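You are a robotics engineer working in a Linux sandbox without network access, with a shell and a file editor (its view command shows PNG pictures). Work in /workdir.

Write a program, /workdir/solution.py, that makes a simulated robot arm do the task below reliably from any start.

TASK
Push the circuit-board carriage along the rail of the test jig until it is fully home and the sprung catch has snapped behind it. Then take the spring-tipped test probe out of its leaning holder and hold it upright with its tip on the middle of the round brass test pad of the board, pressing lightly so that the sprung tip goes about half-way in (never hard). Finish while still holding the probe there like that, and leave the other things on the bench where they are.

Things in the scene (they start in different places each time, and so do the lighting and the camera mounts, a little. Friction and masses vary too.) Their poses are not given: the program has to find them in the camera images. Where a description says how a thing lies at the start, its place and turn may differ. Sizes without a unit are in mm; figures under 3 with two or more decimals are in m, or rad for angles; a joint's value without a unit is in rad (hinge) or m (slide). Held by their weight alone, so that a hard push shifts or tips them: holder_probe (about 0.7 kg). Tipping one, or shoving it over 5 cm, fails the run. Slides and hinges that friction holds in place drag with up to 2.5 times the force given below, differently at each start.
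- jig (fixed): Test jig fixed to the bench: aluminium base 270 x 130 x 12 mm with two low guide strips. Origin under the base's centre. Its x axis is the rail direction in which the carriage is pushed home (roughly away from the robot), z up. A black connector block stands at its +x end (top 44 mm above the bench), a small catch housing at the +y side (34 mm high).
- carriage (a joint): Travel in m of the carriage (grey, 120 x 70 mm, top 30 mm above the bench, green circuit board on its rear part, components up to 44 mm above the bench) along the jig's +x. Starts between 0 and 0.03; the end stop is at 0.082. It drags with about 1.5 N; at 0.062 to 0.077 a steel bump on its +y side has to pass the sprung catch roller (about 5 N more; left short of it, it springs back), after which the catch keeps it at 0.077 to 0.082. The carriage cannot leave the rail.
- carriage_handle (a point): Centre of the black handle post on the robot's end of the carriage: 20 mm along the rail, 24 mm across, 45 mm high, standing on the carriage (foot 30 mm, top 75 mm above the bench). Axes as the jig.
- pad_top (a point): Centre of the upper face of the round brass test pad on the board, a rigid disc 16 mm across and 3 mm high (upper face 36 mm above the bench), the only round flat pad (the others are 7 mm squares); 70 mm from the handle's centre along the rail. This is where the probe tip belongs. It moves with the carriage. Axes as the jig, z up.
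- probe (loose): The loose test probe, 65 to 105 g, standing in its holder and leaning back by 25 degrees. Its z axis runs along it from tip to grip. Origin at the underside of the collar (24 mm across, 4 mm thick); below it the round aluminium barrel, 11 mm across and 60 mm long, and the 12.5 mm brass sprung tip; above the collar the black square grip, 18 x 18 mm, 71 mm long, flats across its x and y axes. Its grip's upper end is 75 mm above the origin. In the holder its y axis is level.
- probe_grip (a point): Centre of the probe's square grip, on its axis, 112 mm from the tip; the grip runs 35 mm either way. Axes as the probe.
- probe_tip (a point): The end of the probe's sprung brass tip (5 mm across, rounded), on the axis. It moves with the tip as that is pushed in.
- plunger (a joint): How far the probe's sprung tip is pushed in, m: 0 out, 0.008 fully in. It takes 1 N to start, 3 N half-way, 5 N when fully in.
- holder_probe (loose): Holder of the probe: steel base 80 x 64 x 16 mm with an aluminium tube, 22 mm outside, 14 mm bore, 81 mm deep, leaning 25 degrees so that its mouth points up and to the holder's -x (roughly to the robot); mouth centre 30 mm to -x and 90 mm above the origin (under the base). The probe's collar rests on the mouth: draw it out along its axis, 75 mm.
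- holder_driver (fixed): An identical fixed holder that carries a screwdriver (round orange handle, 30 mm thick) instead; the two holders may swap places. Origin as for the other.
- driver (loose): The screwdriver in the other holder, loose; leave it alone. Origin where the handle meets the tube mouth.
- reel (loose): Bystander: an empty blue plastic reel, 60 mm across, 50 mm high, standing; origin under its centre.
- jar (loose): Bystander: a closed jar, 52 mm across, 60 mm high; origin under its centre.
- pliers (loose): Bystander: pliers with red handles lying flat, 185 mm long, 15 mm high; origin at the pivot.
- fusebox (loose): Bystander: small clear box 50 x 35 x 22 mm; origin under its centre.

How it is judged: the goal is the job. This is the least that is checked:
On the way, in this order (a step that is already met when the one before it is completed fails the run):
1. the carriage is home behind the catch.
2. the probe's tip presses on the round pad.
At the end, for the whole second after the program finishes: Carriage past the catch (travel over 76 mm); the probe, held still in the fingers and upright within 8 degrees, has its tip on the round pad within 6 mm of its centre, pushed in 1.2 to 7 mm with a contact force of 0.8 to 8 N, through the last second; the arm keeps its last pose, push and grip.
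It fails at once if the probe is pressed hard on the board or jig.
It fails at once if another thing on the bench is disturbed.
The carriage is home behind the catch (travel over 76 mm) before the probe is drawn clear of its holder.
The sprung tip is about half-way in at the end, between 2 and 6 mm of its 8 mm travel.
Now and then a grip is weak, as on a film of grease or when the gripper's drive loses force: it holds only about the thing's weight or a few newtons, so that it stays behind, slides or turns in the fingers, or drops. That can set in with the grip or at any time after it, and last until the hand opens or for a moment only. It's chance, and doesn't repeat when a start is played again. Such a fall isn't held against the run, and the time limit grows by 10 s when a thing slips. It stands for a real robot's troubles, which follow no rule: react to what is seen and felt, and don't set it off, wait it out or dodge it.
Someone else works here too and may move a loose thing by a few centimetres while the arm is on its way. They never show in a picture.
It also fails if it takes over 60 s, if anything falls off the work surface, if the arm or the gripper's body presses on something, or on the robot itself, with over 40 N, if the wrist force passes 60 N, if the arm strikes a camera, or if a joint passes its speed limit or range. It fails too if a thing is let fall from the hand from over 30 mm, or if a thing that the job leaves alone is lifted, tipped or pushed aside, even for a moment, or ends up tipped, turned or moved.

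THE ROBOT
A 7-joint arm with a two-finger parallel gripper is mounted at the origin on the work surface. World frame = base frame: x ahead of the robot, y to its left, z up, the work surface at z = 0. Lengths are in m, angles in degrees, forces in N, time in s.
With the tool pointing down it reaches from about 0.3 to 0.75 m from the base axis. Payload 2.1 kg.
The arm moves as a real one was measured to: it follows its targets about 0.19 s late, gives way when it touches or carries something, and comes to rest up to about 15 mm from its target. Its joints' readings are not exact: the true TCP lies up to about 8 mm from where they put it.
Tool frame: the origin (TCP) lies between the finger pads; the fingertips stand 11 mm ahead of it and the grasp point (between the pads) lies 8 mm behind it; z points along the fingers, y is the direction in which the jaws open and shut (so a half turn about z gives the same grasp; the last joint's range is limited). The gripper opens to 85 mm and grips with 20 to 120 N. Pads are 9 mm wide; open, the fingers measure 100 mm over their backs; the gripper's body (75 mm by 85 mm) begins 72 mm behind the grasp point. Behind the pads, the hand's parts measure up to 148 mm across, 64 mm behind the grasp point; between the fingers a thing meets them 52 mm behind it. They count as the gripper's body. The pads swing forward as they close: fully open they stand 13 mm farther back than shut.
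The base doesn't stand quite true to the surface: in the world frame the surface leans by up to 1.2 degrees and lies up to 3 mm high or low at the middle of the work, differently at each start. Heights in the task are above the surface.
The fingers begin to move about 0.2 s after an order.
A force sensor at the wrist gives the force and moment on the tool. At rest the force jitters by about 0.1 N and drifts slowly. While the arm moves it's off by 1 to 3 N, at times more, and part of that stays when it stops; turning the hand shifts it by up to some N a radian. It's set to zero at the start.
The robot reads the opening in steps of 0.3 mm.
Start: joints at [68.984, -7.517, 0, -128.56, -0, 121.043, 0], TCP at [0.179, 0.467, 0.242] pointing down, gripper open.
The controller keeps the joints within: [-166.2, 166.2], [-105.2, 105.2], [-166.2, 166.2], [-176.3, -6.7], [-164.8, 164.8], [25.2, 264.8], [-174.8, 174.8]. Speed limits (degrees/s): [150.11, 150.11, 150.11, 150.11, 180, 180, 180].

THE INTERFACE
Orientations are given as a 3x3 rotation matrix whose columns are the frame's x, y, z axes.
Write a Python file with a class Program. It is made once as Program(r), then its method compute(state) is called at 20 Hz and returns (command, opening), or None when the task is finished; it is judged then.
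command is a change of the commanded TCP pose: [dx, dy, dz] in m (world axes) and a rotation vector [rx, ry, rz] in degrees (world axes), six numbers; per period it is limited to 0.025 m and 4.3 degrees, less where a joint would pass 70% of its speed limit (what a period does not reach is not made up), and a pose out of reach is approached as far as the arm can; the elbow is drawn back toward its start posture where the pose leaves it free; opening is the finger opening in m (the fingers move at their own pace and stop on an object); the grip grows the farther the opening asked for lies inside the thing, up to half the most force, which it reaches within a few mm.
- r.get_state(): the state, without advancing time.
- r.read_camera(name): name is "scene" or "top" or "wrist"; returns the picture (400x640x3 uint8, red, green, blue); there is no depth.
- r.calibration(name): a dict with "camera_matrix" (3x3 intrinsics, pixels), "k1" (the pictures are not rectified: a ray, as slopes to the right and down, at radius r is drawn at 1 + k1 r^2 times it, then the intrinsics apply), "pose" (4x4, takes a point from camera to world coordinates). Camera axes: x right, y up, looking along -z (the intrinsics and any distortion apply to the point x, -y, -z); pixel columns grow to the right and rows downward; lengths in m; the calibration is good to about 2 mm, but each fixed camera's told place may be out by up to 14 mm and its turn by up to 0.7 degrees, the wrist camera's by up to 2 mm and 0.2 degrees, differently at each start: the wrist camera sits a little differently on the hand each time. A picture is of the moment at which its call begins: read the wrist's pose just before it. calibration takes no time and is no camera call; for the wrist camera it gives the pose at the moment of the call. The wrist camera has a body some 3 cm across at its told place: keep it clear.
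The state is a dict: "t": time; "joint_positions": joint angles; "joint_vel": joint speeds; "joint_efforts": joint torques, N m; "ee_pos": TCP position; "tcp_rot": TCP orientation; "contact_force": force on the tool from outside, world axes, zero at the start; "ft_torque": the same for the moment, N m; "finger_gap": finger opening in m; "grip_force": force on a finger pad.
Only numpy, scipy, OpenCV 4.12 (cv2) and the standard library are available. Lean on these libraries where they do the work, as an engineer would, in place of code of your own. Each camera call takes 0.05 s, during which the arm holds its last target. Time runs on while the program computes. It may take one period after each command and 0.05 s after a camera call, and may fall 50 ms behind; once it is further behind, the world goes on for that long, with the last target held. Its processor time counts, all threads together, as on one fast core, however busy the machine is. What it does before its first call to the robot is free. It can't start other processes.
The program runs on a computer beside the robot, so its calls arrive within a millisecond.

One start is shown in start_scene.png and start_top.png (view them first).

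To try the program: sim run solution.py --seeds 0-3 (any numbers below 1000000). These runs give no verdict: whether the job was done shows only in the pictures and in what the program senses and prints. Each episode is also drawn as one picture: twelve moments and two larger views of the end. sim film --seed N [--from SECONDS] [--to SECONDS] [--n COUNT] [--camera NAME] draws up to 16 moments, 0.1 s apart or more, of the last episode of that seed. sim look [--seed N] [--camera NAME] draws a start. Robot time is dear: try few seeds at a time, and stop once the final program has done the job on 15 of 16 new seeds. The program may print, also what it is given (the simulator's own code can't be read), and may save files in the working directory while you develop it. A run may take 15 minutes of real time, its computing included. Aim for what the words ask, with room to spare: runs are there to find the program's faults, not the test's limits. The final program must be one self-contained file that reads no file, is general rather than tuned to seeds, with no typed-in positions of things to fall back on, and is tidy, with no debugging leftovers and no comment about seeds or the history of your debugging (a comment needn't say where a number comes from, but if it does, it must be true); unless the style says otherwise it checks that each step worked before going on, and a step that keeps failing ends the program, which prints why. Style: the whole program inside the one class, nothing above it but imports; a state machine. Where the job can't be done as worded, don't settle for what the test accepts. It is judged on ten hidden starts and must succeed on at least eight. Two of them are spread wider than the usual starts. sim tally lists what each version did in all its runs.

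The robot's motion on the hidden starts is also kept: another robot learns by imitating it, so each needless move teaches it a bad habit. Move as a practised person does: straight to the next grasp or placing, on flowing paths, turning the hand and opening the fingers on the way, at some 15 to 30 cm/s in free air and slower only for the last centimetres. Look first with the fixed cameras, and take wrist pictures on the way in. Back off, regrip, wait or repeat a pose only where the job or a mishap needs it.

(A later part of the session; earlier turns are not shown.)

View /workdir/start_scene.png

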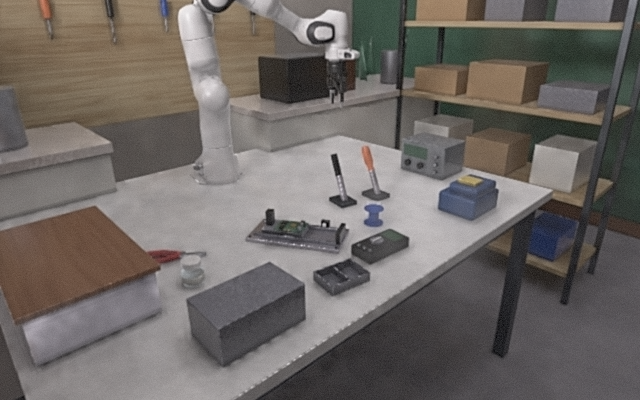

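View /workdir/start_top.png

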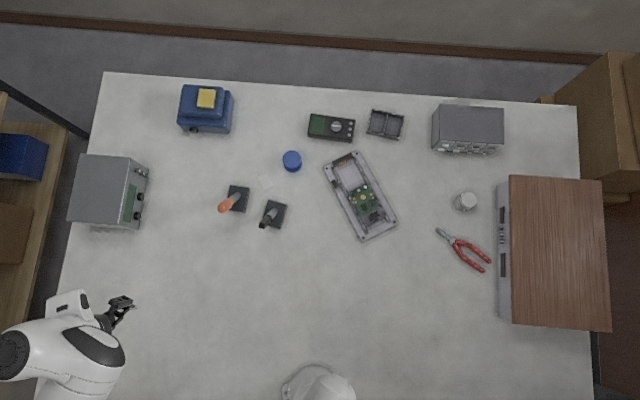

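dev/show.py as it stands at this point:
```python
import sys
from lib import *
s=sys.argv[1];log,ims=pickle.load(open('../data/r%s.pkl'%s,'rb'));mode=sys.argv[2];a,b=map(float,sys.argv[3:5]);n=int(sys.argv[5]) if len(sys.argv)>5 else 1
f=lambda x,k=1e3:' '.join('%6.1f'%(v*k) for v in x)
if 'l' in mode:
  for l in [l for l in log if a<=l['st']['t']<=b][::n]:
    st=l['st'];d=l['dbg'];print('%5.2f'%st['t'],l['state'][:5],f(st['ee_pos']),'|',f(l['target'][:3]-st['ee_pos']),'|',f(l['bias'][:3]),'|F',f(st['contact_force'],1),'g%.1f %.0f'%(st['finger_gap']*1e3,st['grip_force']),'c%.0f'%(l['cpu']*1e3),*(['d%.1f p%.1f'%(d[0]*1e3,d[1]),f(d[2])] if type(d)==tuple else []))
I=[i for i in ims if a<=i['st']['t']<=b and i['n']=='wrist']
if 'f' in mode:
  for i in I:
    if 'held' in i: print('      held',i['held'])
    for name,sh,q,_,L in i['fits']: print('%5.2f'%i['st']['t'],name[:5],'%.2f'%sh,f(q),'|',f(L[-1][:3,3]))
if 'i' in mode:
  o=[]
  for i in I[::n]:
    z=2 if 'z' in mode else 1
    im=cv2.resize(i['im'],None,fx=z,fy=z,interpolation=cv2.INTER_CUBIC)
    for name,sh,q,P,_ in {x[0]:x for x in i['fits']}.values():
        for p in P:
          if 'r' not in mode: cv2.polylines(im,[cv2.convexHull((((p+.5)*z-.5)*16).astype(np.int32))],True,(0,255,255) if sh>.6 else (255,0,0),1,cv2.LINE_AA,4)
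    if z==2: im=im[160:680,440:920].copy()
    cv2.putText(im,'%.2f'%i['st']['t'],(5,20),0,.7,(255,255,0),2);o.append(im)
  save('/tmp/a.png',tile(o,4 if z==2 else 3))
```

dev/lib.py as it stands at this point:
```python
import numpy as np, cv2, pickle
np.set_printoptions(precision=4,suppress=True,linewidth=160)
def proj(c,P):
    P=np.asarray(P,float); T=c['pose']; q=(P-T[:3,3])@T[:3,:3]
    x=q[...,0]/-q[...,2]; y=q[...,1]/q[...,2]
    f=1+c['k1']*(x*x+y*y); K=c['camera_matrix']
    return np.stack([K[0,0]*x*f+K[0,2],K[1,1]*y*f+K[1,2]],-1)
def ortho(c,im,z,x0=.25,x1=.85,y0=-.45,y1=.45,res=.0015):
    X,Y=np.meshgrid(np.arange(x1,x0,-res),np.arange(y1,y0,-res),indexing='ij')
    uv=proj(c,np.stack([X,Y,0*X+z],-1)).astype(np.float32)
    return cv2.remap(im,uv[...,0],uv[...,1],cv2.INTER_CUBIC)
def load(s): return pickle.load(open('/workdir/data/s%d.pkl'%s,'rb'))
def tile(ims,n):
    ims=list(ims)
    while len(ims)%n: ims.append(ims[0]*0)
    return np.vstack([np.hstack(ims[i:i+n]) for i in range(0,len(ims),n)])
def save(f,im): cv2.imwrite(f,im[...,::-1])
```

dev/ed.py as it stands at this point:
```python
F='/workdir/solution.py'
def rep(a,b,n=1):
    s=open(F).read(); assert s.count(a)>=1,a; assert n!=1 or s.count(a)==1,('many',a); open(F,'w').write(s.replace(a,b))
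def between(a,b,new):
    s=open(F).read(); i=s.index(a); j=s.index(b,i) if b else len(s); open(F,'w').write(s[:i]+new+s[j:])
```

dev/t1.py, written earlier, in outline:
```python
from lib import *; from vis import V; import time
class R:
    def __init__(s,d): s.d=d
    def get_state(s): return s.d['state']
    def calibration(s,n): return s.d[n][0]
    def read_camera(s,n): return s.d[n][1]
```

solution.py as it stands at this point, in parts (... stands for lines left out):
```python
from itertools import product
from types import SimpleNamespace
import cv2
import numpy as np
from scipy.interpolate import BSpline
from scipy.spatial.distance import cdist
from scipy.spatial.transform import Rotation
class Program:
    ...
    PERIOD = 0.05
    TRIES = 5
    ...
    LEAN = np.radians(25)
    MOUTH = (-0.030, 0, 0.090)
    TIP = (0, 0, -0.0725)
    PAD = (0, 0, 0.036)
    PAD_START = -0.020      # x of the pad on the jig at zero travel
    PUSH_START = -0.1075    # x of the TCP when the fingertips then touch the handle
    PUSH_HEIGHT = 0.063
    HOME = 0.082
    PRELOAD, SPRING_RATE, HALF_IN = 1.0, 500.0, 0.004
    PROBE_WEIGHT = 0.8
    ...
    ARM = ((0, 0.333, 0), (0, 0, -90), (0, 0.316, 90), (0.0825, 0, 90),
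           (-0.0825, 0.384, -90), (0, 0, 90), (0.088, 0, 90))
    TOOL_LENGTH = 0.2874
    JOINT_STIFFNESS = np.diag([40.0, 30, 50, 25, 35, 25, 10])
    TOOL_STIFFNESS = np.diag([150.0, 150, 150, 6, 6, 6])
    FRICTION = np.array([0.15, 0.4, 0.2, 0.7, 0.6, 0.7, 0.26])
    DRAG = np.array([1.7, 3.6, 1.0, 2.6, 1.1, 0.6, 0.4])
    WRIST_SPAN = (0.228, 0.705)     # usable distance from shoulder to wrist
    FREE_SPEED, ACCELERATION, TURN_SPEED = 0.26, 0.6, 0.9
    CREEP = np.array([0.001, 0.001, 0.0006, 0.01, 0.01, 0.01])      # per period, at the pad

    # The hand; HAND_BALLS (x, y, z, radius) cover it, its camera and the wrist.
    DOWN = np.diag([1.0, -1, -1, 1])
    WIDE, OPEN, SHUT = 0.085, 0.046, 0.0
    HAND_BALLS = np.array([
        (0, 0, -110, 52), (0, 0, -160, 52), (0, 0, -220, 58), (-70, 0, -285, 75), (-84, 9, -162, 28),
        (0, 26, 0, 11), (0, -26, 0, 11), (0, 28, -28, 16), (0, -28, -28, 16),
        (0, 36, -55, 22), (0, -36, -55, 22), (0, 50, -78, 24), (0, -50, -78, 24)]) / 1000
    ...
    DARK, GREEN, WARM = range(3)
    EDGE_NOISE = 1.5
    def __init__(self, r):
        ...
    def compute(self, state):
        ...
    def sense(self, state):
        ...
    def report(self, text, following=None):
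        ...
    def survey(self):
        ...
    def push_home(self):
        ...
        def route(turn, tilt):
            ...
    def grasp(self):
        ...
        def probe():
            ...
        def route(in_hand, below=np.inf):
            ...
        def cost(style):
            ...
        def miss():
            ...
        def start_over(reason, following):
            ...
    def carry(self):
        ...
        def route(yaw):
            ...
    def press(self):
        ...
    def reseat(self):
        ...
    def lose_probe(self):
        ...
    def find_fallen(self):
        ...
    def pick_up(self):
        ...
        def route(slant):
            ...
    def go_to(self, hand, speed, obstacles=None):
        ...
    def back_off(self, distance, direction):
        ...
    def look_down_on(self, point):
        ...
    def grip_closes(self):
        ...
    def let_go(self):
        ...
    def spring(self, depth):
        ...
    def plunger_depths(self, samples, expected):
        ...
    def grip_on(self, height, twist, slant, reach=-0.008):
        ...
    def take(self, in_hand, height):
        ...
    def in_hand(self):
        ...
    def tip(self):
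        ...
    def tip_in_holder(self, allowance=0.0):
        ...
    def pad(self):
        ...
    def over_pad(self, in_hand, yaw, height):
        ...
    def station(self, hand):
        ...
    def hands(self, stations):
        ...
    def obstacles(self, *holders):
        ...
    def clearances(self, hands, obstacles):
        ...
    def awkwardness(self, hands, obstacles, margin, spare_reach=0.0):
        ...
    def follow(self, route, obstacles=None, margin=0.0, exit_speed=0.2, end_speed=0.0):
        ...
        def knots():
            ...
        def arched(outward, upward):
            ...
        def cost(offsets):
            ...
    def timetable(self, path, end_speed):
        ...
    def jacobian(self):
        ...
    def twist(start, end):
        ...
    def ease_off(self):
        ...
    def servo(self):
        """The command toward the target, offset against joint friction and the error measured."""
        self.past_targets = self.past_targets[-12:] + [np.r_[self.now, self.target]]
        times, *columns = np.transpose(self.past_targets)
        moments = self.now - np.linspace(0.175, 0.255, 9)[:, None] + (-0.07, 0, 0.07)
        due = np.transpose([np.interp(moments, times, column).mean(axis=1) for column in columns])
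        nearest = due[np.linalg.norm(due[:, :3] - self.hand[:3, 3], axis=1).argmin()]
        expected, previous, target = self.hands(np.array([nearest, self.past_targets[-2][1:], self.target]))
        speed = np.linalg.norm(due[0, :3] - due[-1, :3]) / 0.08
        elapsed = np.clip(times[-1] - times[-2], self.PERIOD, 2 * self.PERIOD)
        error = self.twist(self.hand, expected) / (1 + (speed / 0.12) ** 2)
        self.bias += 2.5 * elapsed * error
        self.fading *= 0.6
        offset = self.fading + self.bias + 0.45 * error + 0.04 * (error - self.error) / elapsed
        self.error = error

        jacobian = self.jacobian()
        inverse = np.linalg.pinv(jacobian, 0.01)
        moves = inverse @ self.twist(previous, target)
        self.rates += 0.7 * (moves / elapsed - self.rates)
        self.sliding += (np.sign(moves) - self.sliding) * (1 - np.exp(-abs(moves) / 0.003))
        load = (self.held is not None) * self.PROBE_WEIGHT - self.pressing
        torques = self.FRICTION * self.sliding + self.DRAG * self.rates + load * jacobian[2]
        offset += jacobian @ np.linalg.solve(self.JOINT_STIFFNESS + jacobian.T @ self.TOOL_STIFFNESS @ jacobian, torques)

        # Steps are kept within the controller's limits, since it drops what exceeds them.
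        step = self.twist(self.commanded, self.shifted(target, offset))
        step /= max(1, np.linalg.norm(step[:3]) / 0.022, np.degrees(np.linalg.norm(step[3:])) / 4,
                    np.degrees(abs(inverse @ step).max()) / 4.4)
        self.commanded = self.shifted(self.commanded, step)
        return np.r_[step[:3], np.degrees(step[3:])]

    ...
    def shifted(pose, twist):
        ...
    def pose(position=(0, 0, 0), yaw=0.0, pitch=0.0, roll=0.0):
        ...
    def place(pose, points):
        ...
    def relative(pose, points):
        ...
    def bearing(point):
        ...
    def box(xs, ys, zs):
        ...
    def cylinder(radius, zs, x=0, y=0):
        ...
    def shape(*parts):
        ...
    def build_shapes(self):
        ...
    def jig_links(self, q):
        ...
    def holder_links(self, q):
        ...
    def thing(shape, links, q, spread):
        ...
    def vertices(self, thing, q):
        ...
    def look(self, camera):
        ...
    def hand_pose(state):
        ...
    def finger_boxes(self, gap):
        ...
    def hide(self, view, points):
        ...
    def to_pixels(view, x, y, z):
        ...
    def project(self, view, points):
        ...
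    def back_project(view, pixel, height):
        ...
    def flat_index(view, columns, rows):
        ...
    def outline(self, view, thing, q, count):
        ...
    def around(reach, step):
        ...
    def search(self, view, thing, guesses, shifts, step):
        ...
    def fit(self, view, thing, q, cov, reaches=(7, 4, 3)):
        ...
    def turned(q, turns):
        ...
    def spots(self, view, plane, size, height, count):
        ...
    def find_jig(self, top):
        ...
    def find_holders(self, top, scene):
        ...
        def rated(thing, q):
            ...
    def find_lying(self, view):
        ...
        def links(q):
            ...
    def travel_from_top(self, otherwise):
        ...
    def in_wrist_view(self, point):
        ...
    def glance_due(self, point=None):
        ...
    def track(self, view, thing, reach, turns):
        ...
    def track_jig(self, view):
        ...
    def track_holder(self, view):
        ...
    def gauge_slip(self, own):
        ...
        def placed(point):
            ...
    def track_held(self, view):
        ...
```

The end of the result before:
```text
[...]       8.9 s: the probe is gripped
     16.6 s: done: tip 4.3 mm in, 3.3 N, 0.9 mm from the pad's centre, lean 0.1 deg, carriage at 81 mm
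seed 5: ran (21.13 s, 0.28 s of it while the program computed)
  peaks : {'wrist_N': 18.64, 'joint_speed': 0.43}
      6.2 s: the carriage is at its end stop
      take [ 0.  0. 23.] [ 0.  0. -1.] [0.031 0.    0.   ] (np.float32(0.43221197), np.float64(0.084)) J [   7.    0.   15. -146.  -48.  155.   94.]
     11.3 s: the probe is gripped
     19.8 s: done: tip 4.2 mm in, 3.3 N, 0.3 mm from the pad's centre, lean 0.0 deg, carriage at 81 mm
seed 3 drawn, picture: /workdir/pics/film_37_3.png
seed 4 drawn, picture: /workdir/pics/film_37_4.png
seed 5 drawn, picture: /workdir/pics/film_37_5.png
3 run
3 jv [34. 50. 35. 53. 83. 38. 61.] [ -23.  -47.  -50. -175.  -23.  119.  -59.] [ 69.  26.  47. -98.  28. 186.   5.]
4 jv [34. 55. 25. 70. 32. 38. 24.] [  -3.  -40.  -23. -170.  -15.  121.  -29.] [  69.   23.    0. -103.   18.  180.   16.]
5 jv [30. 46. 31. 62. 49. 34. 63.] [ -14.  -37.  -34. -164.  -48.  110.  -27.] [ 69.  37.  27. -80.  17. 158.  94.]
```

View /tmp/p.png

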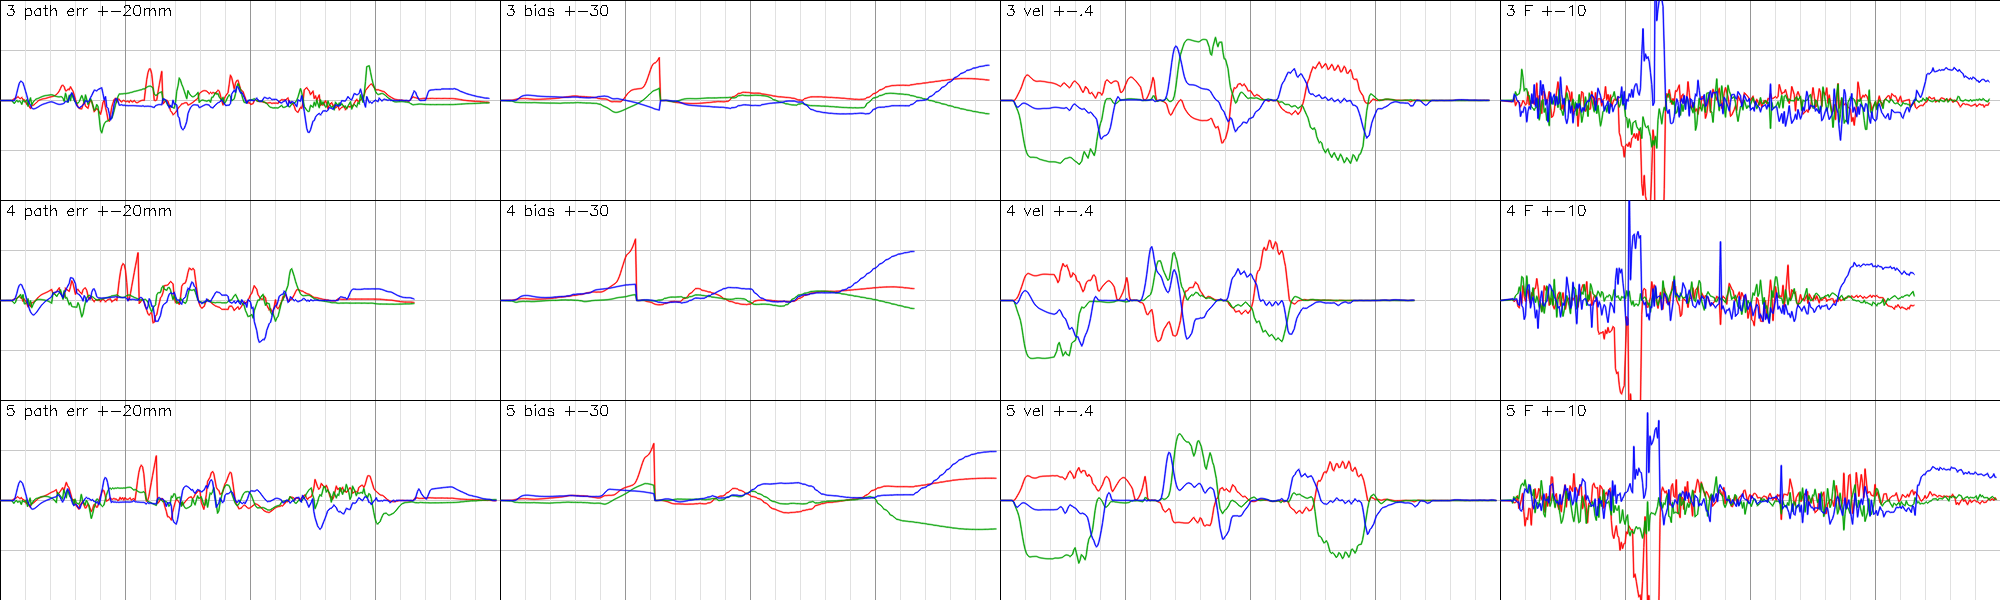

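```bash
cd /workdir/dev; python3 show.py 4 l 12 17 2; python3 - <<'E'
from lib import *
for s in (3,4,5):
    log,ims=pickle.load(open('../data/r%d.pkl'%s,'rb'))
    print(s,[(round(1e3*(l['cmd'][2,3]-l['st']['ee_pos'][2]),1).item(),round(l['dbg'][1],1).item(),round(l['dbg'][0]*1e3,1).item()) if type(l['dbg'])==tuple else (round(1e3*(l['cmd'][2,3]-l['st']['ee_pos'][2]),1).item(),round(l['st']['contact_force'][2],1).item(),round(l['st']['ee_pos'][2]*1e3,1).item()) for l in log if l['state']=='press'][::5])
E
```

```text
12.00 carry  629.0  -51.2  155.0 |    1.9    1.4   -6.3 |    0.8    1.7    1.3 |F    0.6   -0.3   -0.8 g16.6 62 c0
12.10 carry  629.0  -50.9  151.4 |    1.8    1.1   -5.8 |    1.2    1.9    1.6 |F    0.2    0.1   -0.8 g16.6 62 c2
12.25 carry  629.5  -50.8  146.6 |    1.4    1.1   -4.1 |    1.7    2.3    1.7 |F    0.5    1.2   -1.3 g16.6 62 c1
12.35 press  629.6  -50.7  143.9 |    1.2    1.1   -3.0 |    2.0    2.5    1.8 |F    0.6    0.3   -0.2 g16.6 62 c2
12.50 press  630.1  -50.2  140.9 |    0.8    0.7   -1.2 |    2.3    2.7    2.1 |F   -0.0    0.1   -0.8 g16.6 62 c0
12.60 press  630.3  -49.9  139.7 |    0.6    0.3   -1.3 |    2.4    2.8    2.2 |F    0.1    0.7   -1.0 g16.6 62 c1
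12.75 press  630.4  -49.5  138.8 |    0.5    0.1   -1.6 |    2.6    2.8    2.3 |F   -0.2    0.4   -0.5 g16.6 62 c2
12.85 press  630.6  -49.4  138.3 |    0.4    0.0   -2.2 |    2.7    2.8    2.3 |F    0.0    0.3   -0.6 g16.6 62 c0
13.00 press  630.7  -49.3  137.0 |    0.2   -0.3   -2.1 |    2.7    2.8    2.3 |F    0.3    0.5   -0.5 g16.6 62 c0
13.10 press  630.8  -49.2  136.0 |    0.1   -0.4   -2.3 |    2.8    2.7    2.3 |F    0.1    0.6   -0.8 g16.6 62 c0
13.25 press  631.0  -49.1  134.4 |   -0.1   -0.4   -2.0 |    2.8    2.5    2.3 |F    0.2    0.7   -0.6 g16.6 62 c0
13.35 press  631.0  -49.1  133.4 |   -0.1   -0.4   -2.2 |    2.7    2.4    2.3 |F   -0.3    0.7   -0.4 g16.6 62 c0
13.50 press  630.7  -48.9  131.1 |    0.3   -0.5   -1.1 |    2.8    2.2    2.4 |F   -0.1    0.3    0.3 g16.6 62 c0
13.60 press  630.7  -48.9  129.3 |    0.3   -0.5   -0.5 |    2.9    2.1    2.7 |F   -0.0    0.4    1.3 g16.6 62 c0
13.75 press  630.7  -48.9  128.0 |    0.2   -0.5   -0.3 |    2.9    1.9    3.2 |F    0.2    0.0    1.9 g16.6 62 c0
13.85 press  630.7  -48.9  127.4 |    0.3   -0.5    0.0 |    3.0    1.8    3.4 |F    0.4    0.2    2.4 g16.6 63 c0
14.00 press  630.7  -48.9  125.7 |    0.3   -0.5    1.7 |    3.1    1.6    4.0 |F    0.4    0.4    3.3 g16.6 63 c0
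14.10 press  630.7  -48.9  125.1 |    0.3   -0.5    2.2 |    3.2    1.5    4.6 |F    0.3    0.1    3.4 g16.6 63 c1
14.25 press  630.7  -48.9  125.1 |    0.3   -0.5    2.3 |    3.3    1.3    5.4 |F    0.5   -0.0    3.4 g16.6 63 c0
14.35 press  630.7  -48.9  125.1 |    0.3   -0.5    2.3 |    3.4    1.1    6.0 |F    0.4   -0.1    3.5 g16.6 63 c0
14.50 press  630.7  -48.9  125.1 |    0.3   -0.5    2.3 |    3.5    0.9    6.8 |F    0.2   -0.2    3.6 g16.6 63 c0
14.60 press  630.7  -48.9  125.1 |    0.3   -0.5    2.3 |    3.5    0.8    7.4 |F    0.3   -0.3    3.5 g16.6 63 c1
14.75 press  630.7  -48.9  125.1 |    0.3   -0.5    2.3 |    3.6    0.6    8.3 |F    0.4   -0.3    3.6 g16.6 63 c1
14.85 press  630.7  -48.9  125.1 |    0.3   -0.5    2.3 |    3.7    0.5    8.9 |F    0.3   -0.5    3.7 g16.6 63 c1
15.00 press  630.7  -48.8  125.1 |    0.3   -0.6    2.3 |    3.8    0.2    9.7 |F    0.4   -0.4    3.4 g16.6 63 c0
15.10 press  630.7  -48.7  125.1 |    0.3   -0.7    2.3 |    3.9    0.1   10.3 |F    0.4   -0.3    3.5 g16.6 63 c2
15.25 press  630.8  -48.7  125.2 |    0.2   -0.7    2.2 |    4.0   -0.2   11.2 |F    0.3   -0.2    3.3 g16.6 63 c0
15.35 press  630.8  -48.7  125.4 |    0.2   -0.7    2.0 |    4.0   -0.4   11.7 |F    0.1   -0.5    3.3 g16.6 63 c0
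15.50 press  630.9  -48.7  125.6 |    0.1   -0.7    1.8 |    4.1   -0.7   12.4 |F   -0.5    0.2    3.3 g16.6 63 c2
15.60 press  630.9  -48.7  125.7 |    0.1   -0.7    1.7 |    4.1   -0.8   12.8 |F   -0.6    0.2    3.4 g16.6 63 c2
15.75 press  631.0  -48.7  126.0 |   -0.0   -0.7    1.4 |    4.1   -1.1   13.4 |F   -0.9    0.4    3.3 g16.6 63 c1
15.85 press  631.1  -48.7  126.3 |   -0.1   -0.7    1.2 |    4.0   -1.3   13.6 |F   -0.6    0.3    3.2 g16.6 63 c1
16.00 press  631.2  -48.7  126.6 |   -0.2   -0.7    0.9 |    4.0   -1.6   14.0 |F   -0.8    0.3    2.8 g16.6 63 c0
16.10 press  631.3  -48.7  126.8 |   -0.3   -0.7    0.7 |    3.9   -1.7   14.2 |F   -0.7    0.3    2.7 g16.6 63 c1
16.25 press  631.3  -48.8  126.9 |   -0.3   -0.7    0.6 |    3.8   -2.0   14.4 |F   -0.9    0.5    2.6 g16.6 63 c1
16.35 press  631.3  -48.8  126.9 |   -0.3   -0.7    0.6 |    3.7   -2.2   14.5 |F   -0.8    0.4    2.5 g16.6 63 c0
16.50 press  631.3  -48.8  127.1 |   -0.4   -0.6    0.4 |    3.6   -2.4   14.7 |F   -0.5    0.9    2.7 g16.6 63 c0
3 [(-7.1, -1.8, 144.4), (-5.0, -1.2, 139.2), (-5.7, -1.6, 137.0), (-9.3, -1.1, 133.9), (-8.1, 1.0, 129.0), (-12.4, 1.9, 126.7), (-8.0, 3.3, 124.3), (-6.4, 3.0, 124.3), (-3.9, 3.1, 124.3), (-1.6, 3.0, 124.5), (-1.1, 2.3, 125.3), (-0.6, 2.1, 125.9), (-0.4, 1.8, 126.2), (-0.4, 2.0, 126.4)]
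4 [(-3.4, -0.2, 143.9), (-1.2, -0.7, 139.4), (-2.0, -0.5, 137.0), (-3.8, -0.4, 133.9), (-7.0, 1.3, 129.3), (-8.4, 2.6, 126.9), (-4.7, 3.4, 125.1), (-3.0, 3.6, 125.1), (-1.3, 3.7, 125.1), (0.7, 3.4, 125.1), (1.6, 3.3, 125.6), (2.5, 3.0, 126.1), (2.6, 2.7, 126.8), (2.9, 2.8, 126.9)]
5 [(-4.9, -1.1, 145.9), (-1.5, -1.2, 140.6), (-2.4, -0.8, 138.2), (-5.0, -0.7, 135.4), (-4.1, 1.5, 129.1), (-9.9, 2.6, 127.7), (-5.8, 3.4, 125.3), (-3.0, 3.3, 125.1), (-0.4, 3.1, 124.9), (1.1, 3.1, 125.3), (1.3, 2.6, 125.9), (1.8, 2.7, 126.3), (2.1, 2.6, 126.7), (3.1, 2.7, 127.1), (3.3, 2.3, 127.6)]
```

```bash
cd /workdir/dev; python3 - <<'E'
from ed import *
rep("        load = (self.held is not None) * self.PROBE_WEIGHT - self.pressing\n","        offset[2] -= self.GIVE * self.pressing\n        load = (self.held is not None) * self.PROBE_WEIGHT\n")
rep("    WRIST_SPAN = (0.228, 0.705) ","    GIVE = 0.001    # m per N, while pressing slowly down\n    WRIST_SPAN = (0.235, 0.705) ")
E
cat > t3.py <<'E'
import sys,time;sys.path.insert(0,'..')
from lib import *; from t1 import R; from solution import Program
log,_=pickle.load(open('../data/r3.pkl','rb'))
for l in log[::3]:
    st=l['st']
    if st['joint_positions'][3]<-168:
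        a=st['tcp_rot'][:,2];f=st['ee_pos']-.2874*a-[0,0,.333];print(round(st['t'],2),st['joint_positions'].round(),np.hypot(f@a,np.linalg.norm(np.cross(f,a))-.088).round(3))
for s in range(24):
    p=Program(R(load(s)));next(p.running);p.glance_due=lambda *a:False;p.jig.q[6]=.082;t=time.time();next(p.grasp());t=time.time()-t
    ih=p.grip_on(*p.grasp_style);h=np.array([p.holder_links(p.holder.q)[2]@p.pose((0,0,b))@np.linalg.inv(ih) for b in (0,.03,.08,.125)])
    print(s,np.round(p.grasp_style,3),p.clearances(h,p.obstacles(p.driver)),round(p.awkwardness(h,p.obstacles(p.driver),0),4),round(p.awkwardness([p.over_pad(ih,p.bearing(p.pad()),z) for z in (0,.085)],p.obstacles(p.driver),0),4),round(t,3))
E
python3 t3.py
```

```text
9.0 [  13.  -45.   23. -171.   19.  152.   -1.] 0.225
9.2 [  16.  -46.   29. -174.   22.  156.    4.] 0.207
9.4 [  16.  -40.   30. -175.   22.  162.    4.] 0.204
9.6 [  13.  -32.   31. -174.   22.  169.    4.] 0.21
9.75 [  11.  -27.   32. -172.   22.  173.    3.] 0.219
9.95 [   6.  -21.   36. -171.   21.  178.    3.] 0.227
10.15 [   1.  -16.   40. -170.   19.  182.    4.] 0.231
10.35 [  -4.  -14.   45. -170.   18.  185.    5.] 0.235
10.55 [  -6.  -12.   47. -169.   18.  186.    5.] 0.237
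10.7 [  -6.  -12.   47. -169.   18.  186.    5.] 0.237
10.85 [  -6.  -12.   47. -169.   18.  186.    5.] 0.237
11.05 [  -6.  -12.   47. -169.   18.  186.    5.] 0.237
11.25 [  -3.  -14.   44. -170.   18.  184.    5.] 0.235
11.4 [   2.  -18.   40. -171.   18.  181.    5.] 0.229
11.6 [   8.  -25.   35. -172.   20.  175.    5.] 0.221
11.8 [  12.  -33.   32. -173.   22.  168.    4.] 0.215
12.0 [  14.  -40.   30. -174.   23.  161.    4.] 0.21
12.15 [  15.  -44.   29. -173.   23.  157.    3.] 0.211
12.35 [  12.  -45.   27. -171.   22.  153.    1.] 0.225
0 [0.031 0.    0.   ] [0.018  0.0355 0.0535 0.0783] 0.0 0.0 0.035
1 [0.031 0.    0.   ] [0.0498 0.051  0.0689 0.0819] 0.0 0.0 0.035
2 [0.031 0.    0.   ] [0.1013 0.1057 0.1176 0.1389] 0.0 0.0 0.037
3 [0.031 0.    0.105] [0.1176 0.1328 0.1515 0.1748] 0.0 0.0 0.038
4 [0.031 0.    0.   ] [0.168  0.1808 0.199  0.2183] 0.0 0.0 0.035
5 [0.031 0.    0.   ] [0.0907 0.1024 0.1267 0.1441] 0.0 0.0 0.035
6 [0.031 0.    0.   ] [0.0735 0.0792 0.093  0.1074] 0.0 0.0 0.037
7 [0.031 0.    0.   ] [0.0827 0.0817 0.0957 0.1159] 0.0 0.0 0.037
8 [0.031 0.    0.   ] [0.1229 0.1304 0.1528 0.1718] 0.0 0.0 0.038
9 [0.031 0.    0.   ] [0.0889 0.093  0.1132 0.1322] 0.0 0.0 0.038
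10 [0.031 0.    0.   ] [0.0952 0.1019 0.1191 0.1459] 0.0 0.0 0.038
11 [0.031 0.    0.   ] [0.0925 0.1019 0.1286 0.1437] 0.0 0.0 0.036
12 [0.031 0.    0.   ] [0.0432 0.0569 0.0919 0.1249] 0.0 0.0 0.035
13 [0.031 0.    0.   ] [0.1109 0.1226 0.1425 0.1667] 0.0 0.0 0.036
14 [0.031 0.    0.   ] [0.1948 0.2018 0.2117 0.2283] 0.0 0.0 0.036
15 [0.031 0.    0.   ] [0.0897 0.0953 0.1131 0.1407] 0.0 0.0 0.037
16 [0.031 0.    0.   ] [0.0341 0.0577 0.0855 0.0962] 0.0 0.0 0.036
17 [0.031 0.    0.   ] [0.0164 0.0263 0.0505 0.0662] 0.0 0.0 0.036
18 [0.031 0.    0.   ] [0.0466 0.0606 0.0821 0.1022] 0.0 0.0 0.035
19 [0.031 0.    0.   ] [0.1493 0.1548 0.1711 0.1941] 0.0 0.0 0.036
20 [0.031 0.    0.   ] [0.0472 0.0485 0.0647 0.0766] 0.0 0.0 0.036
21 [0.031 0.    0.   ] [0.1131 0.1265 0.1462 0.1662] 0.0 0.0 0.037
22 [0.031 0.    0.   ] [0.0884 0.0959 0.1205 0.1375] 0.0 0.0 0.037
23 [0.031 0.    0.   ] [0.0357 0.0529 0.0918 0.116 ] 0.0 0.0 0.037
```

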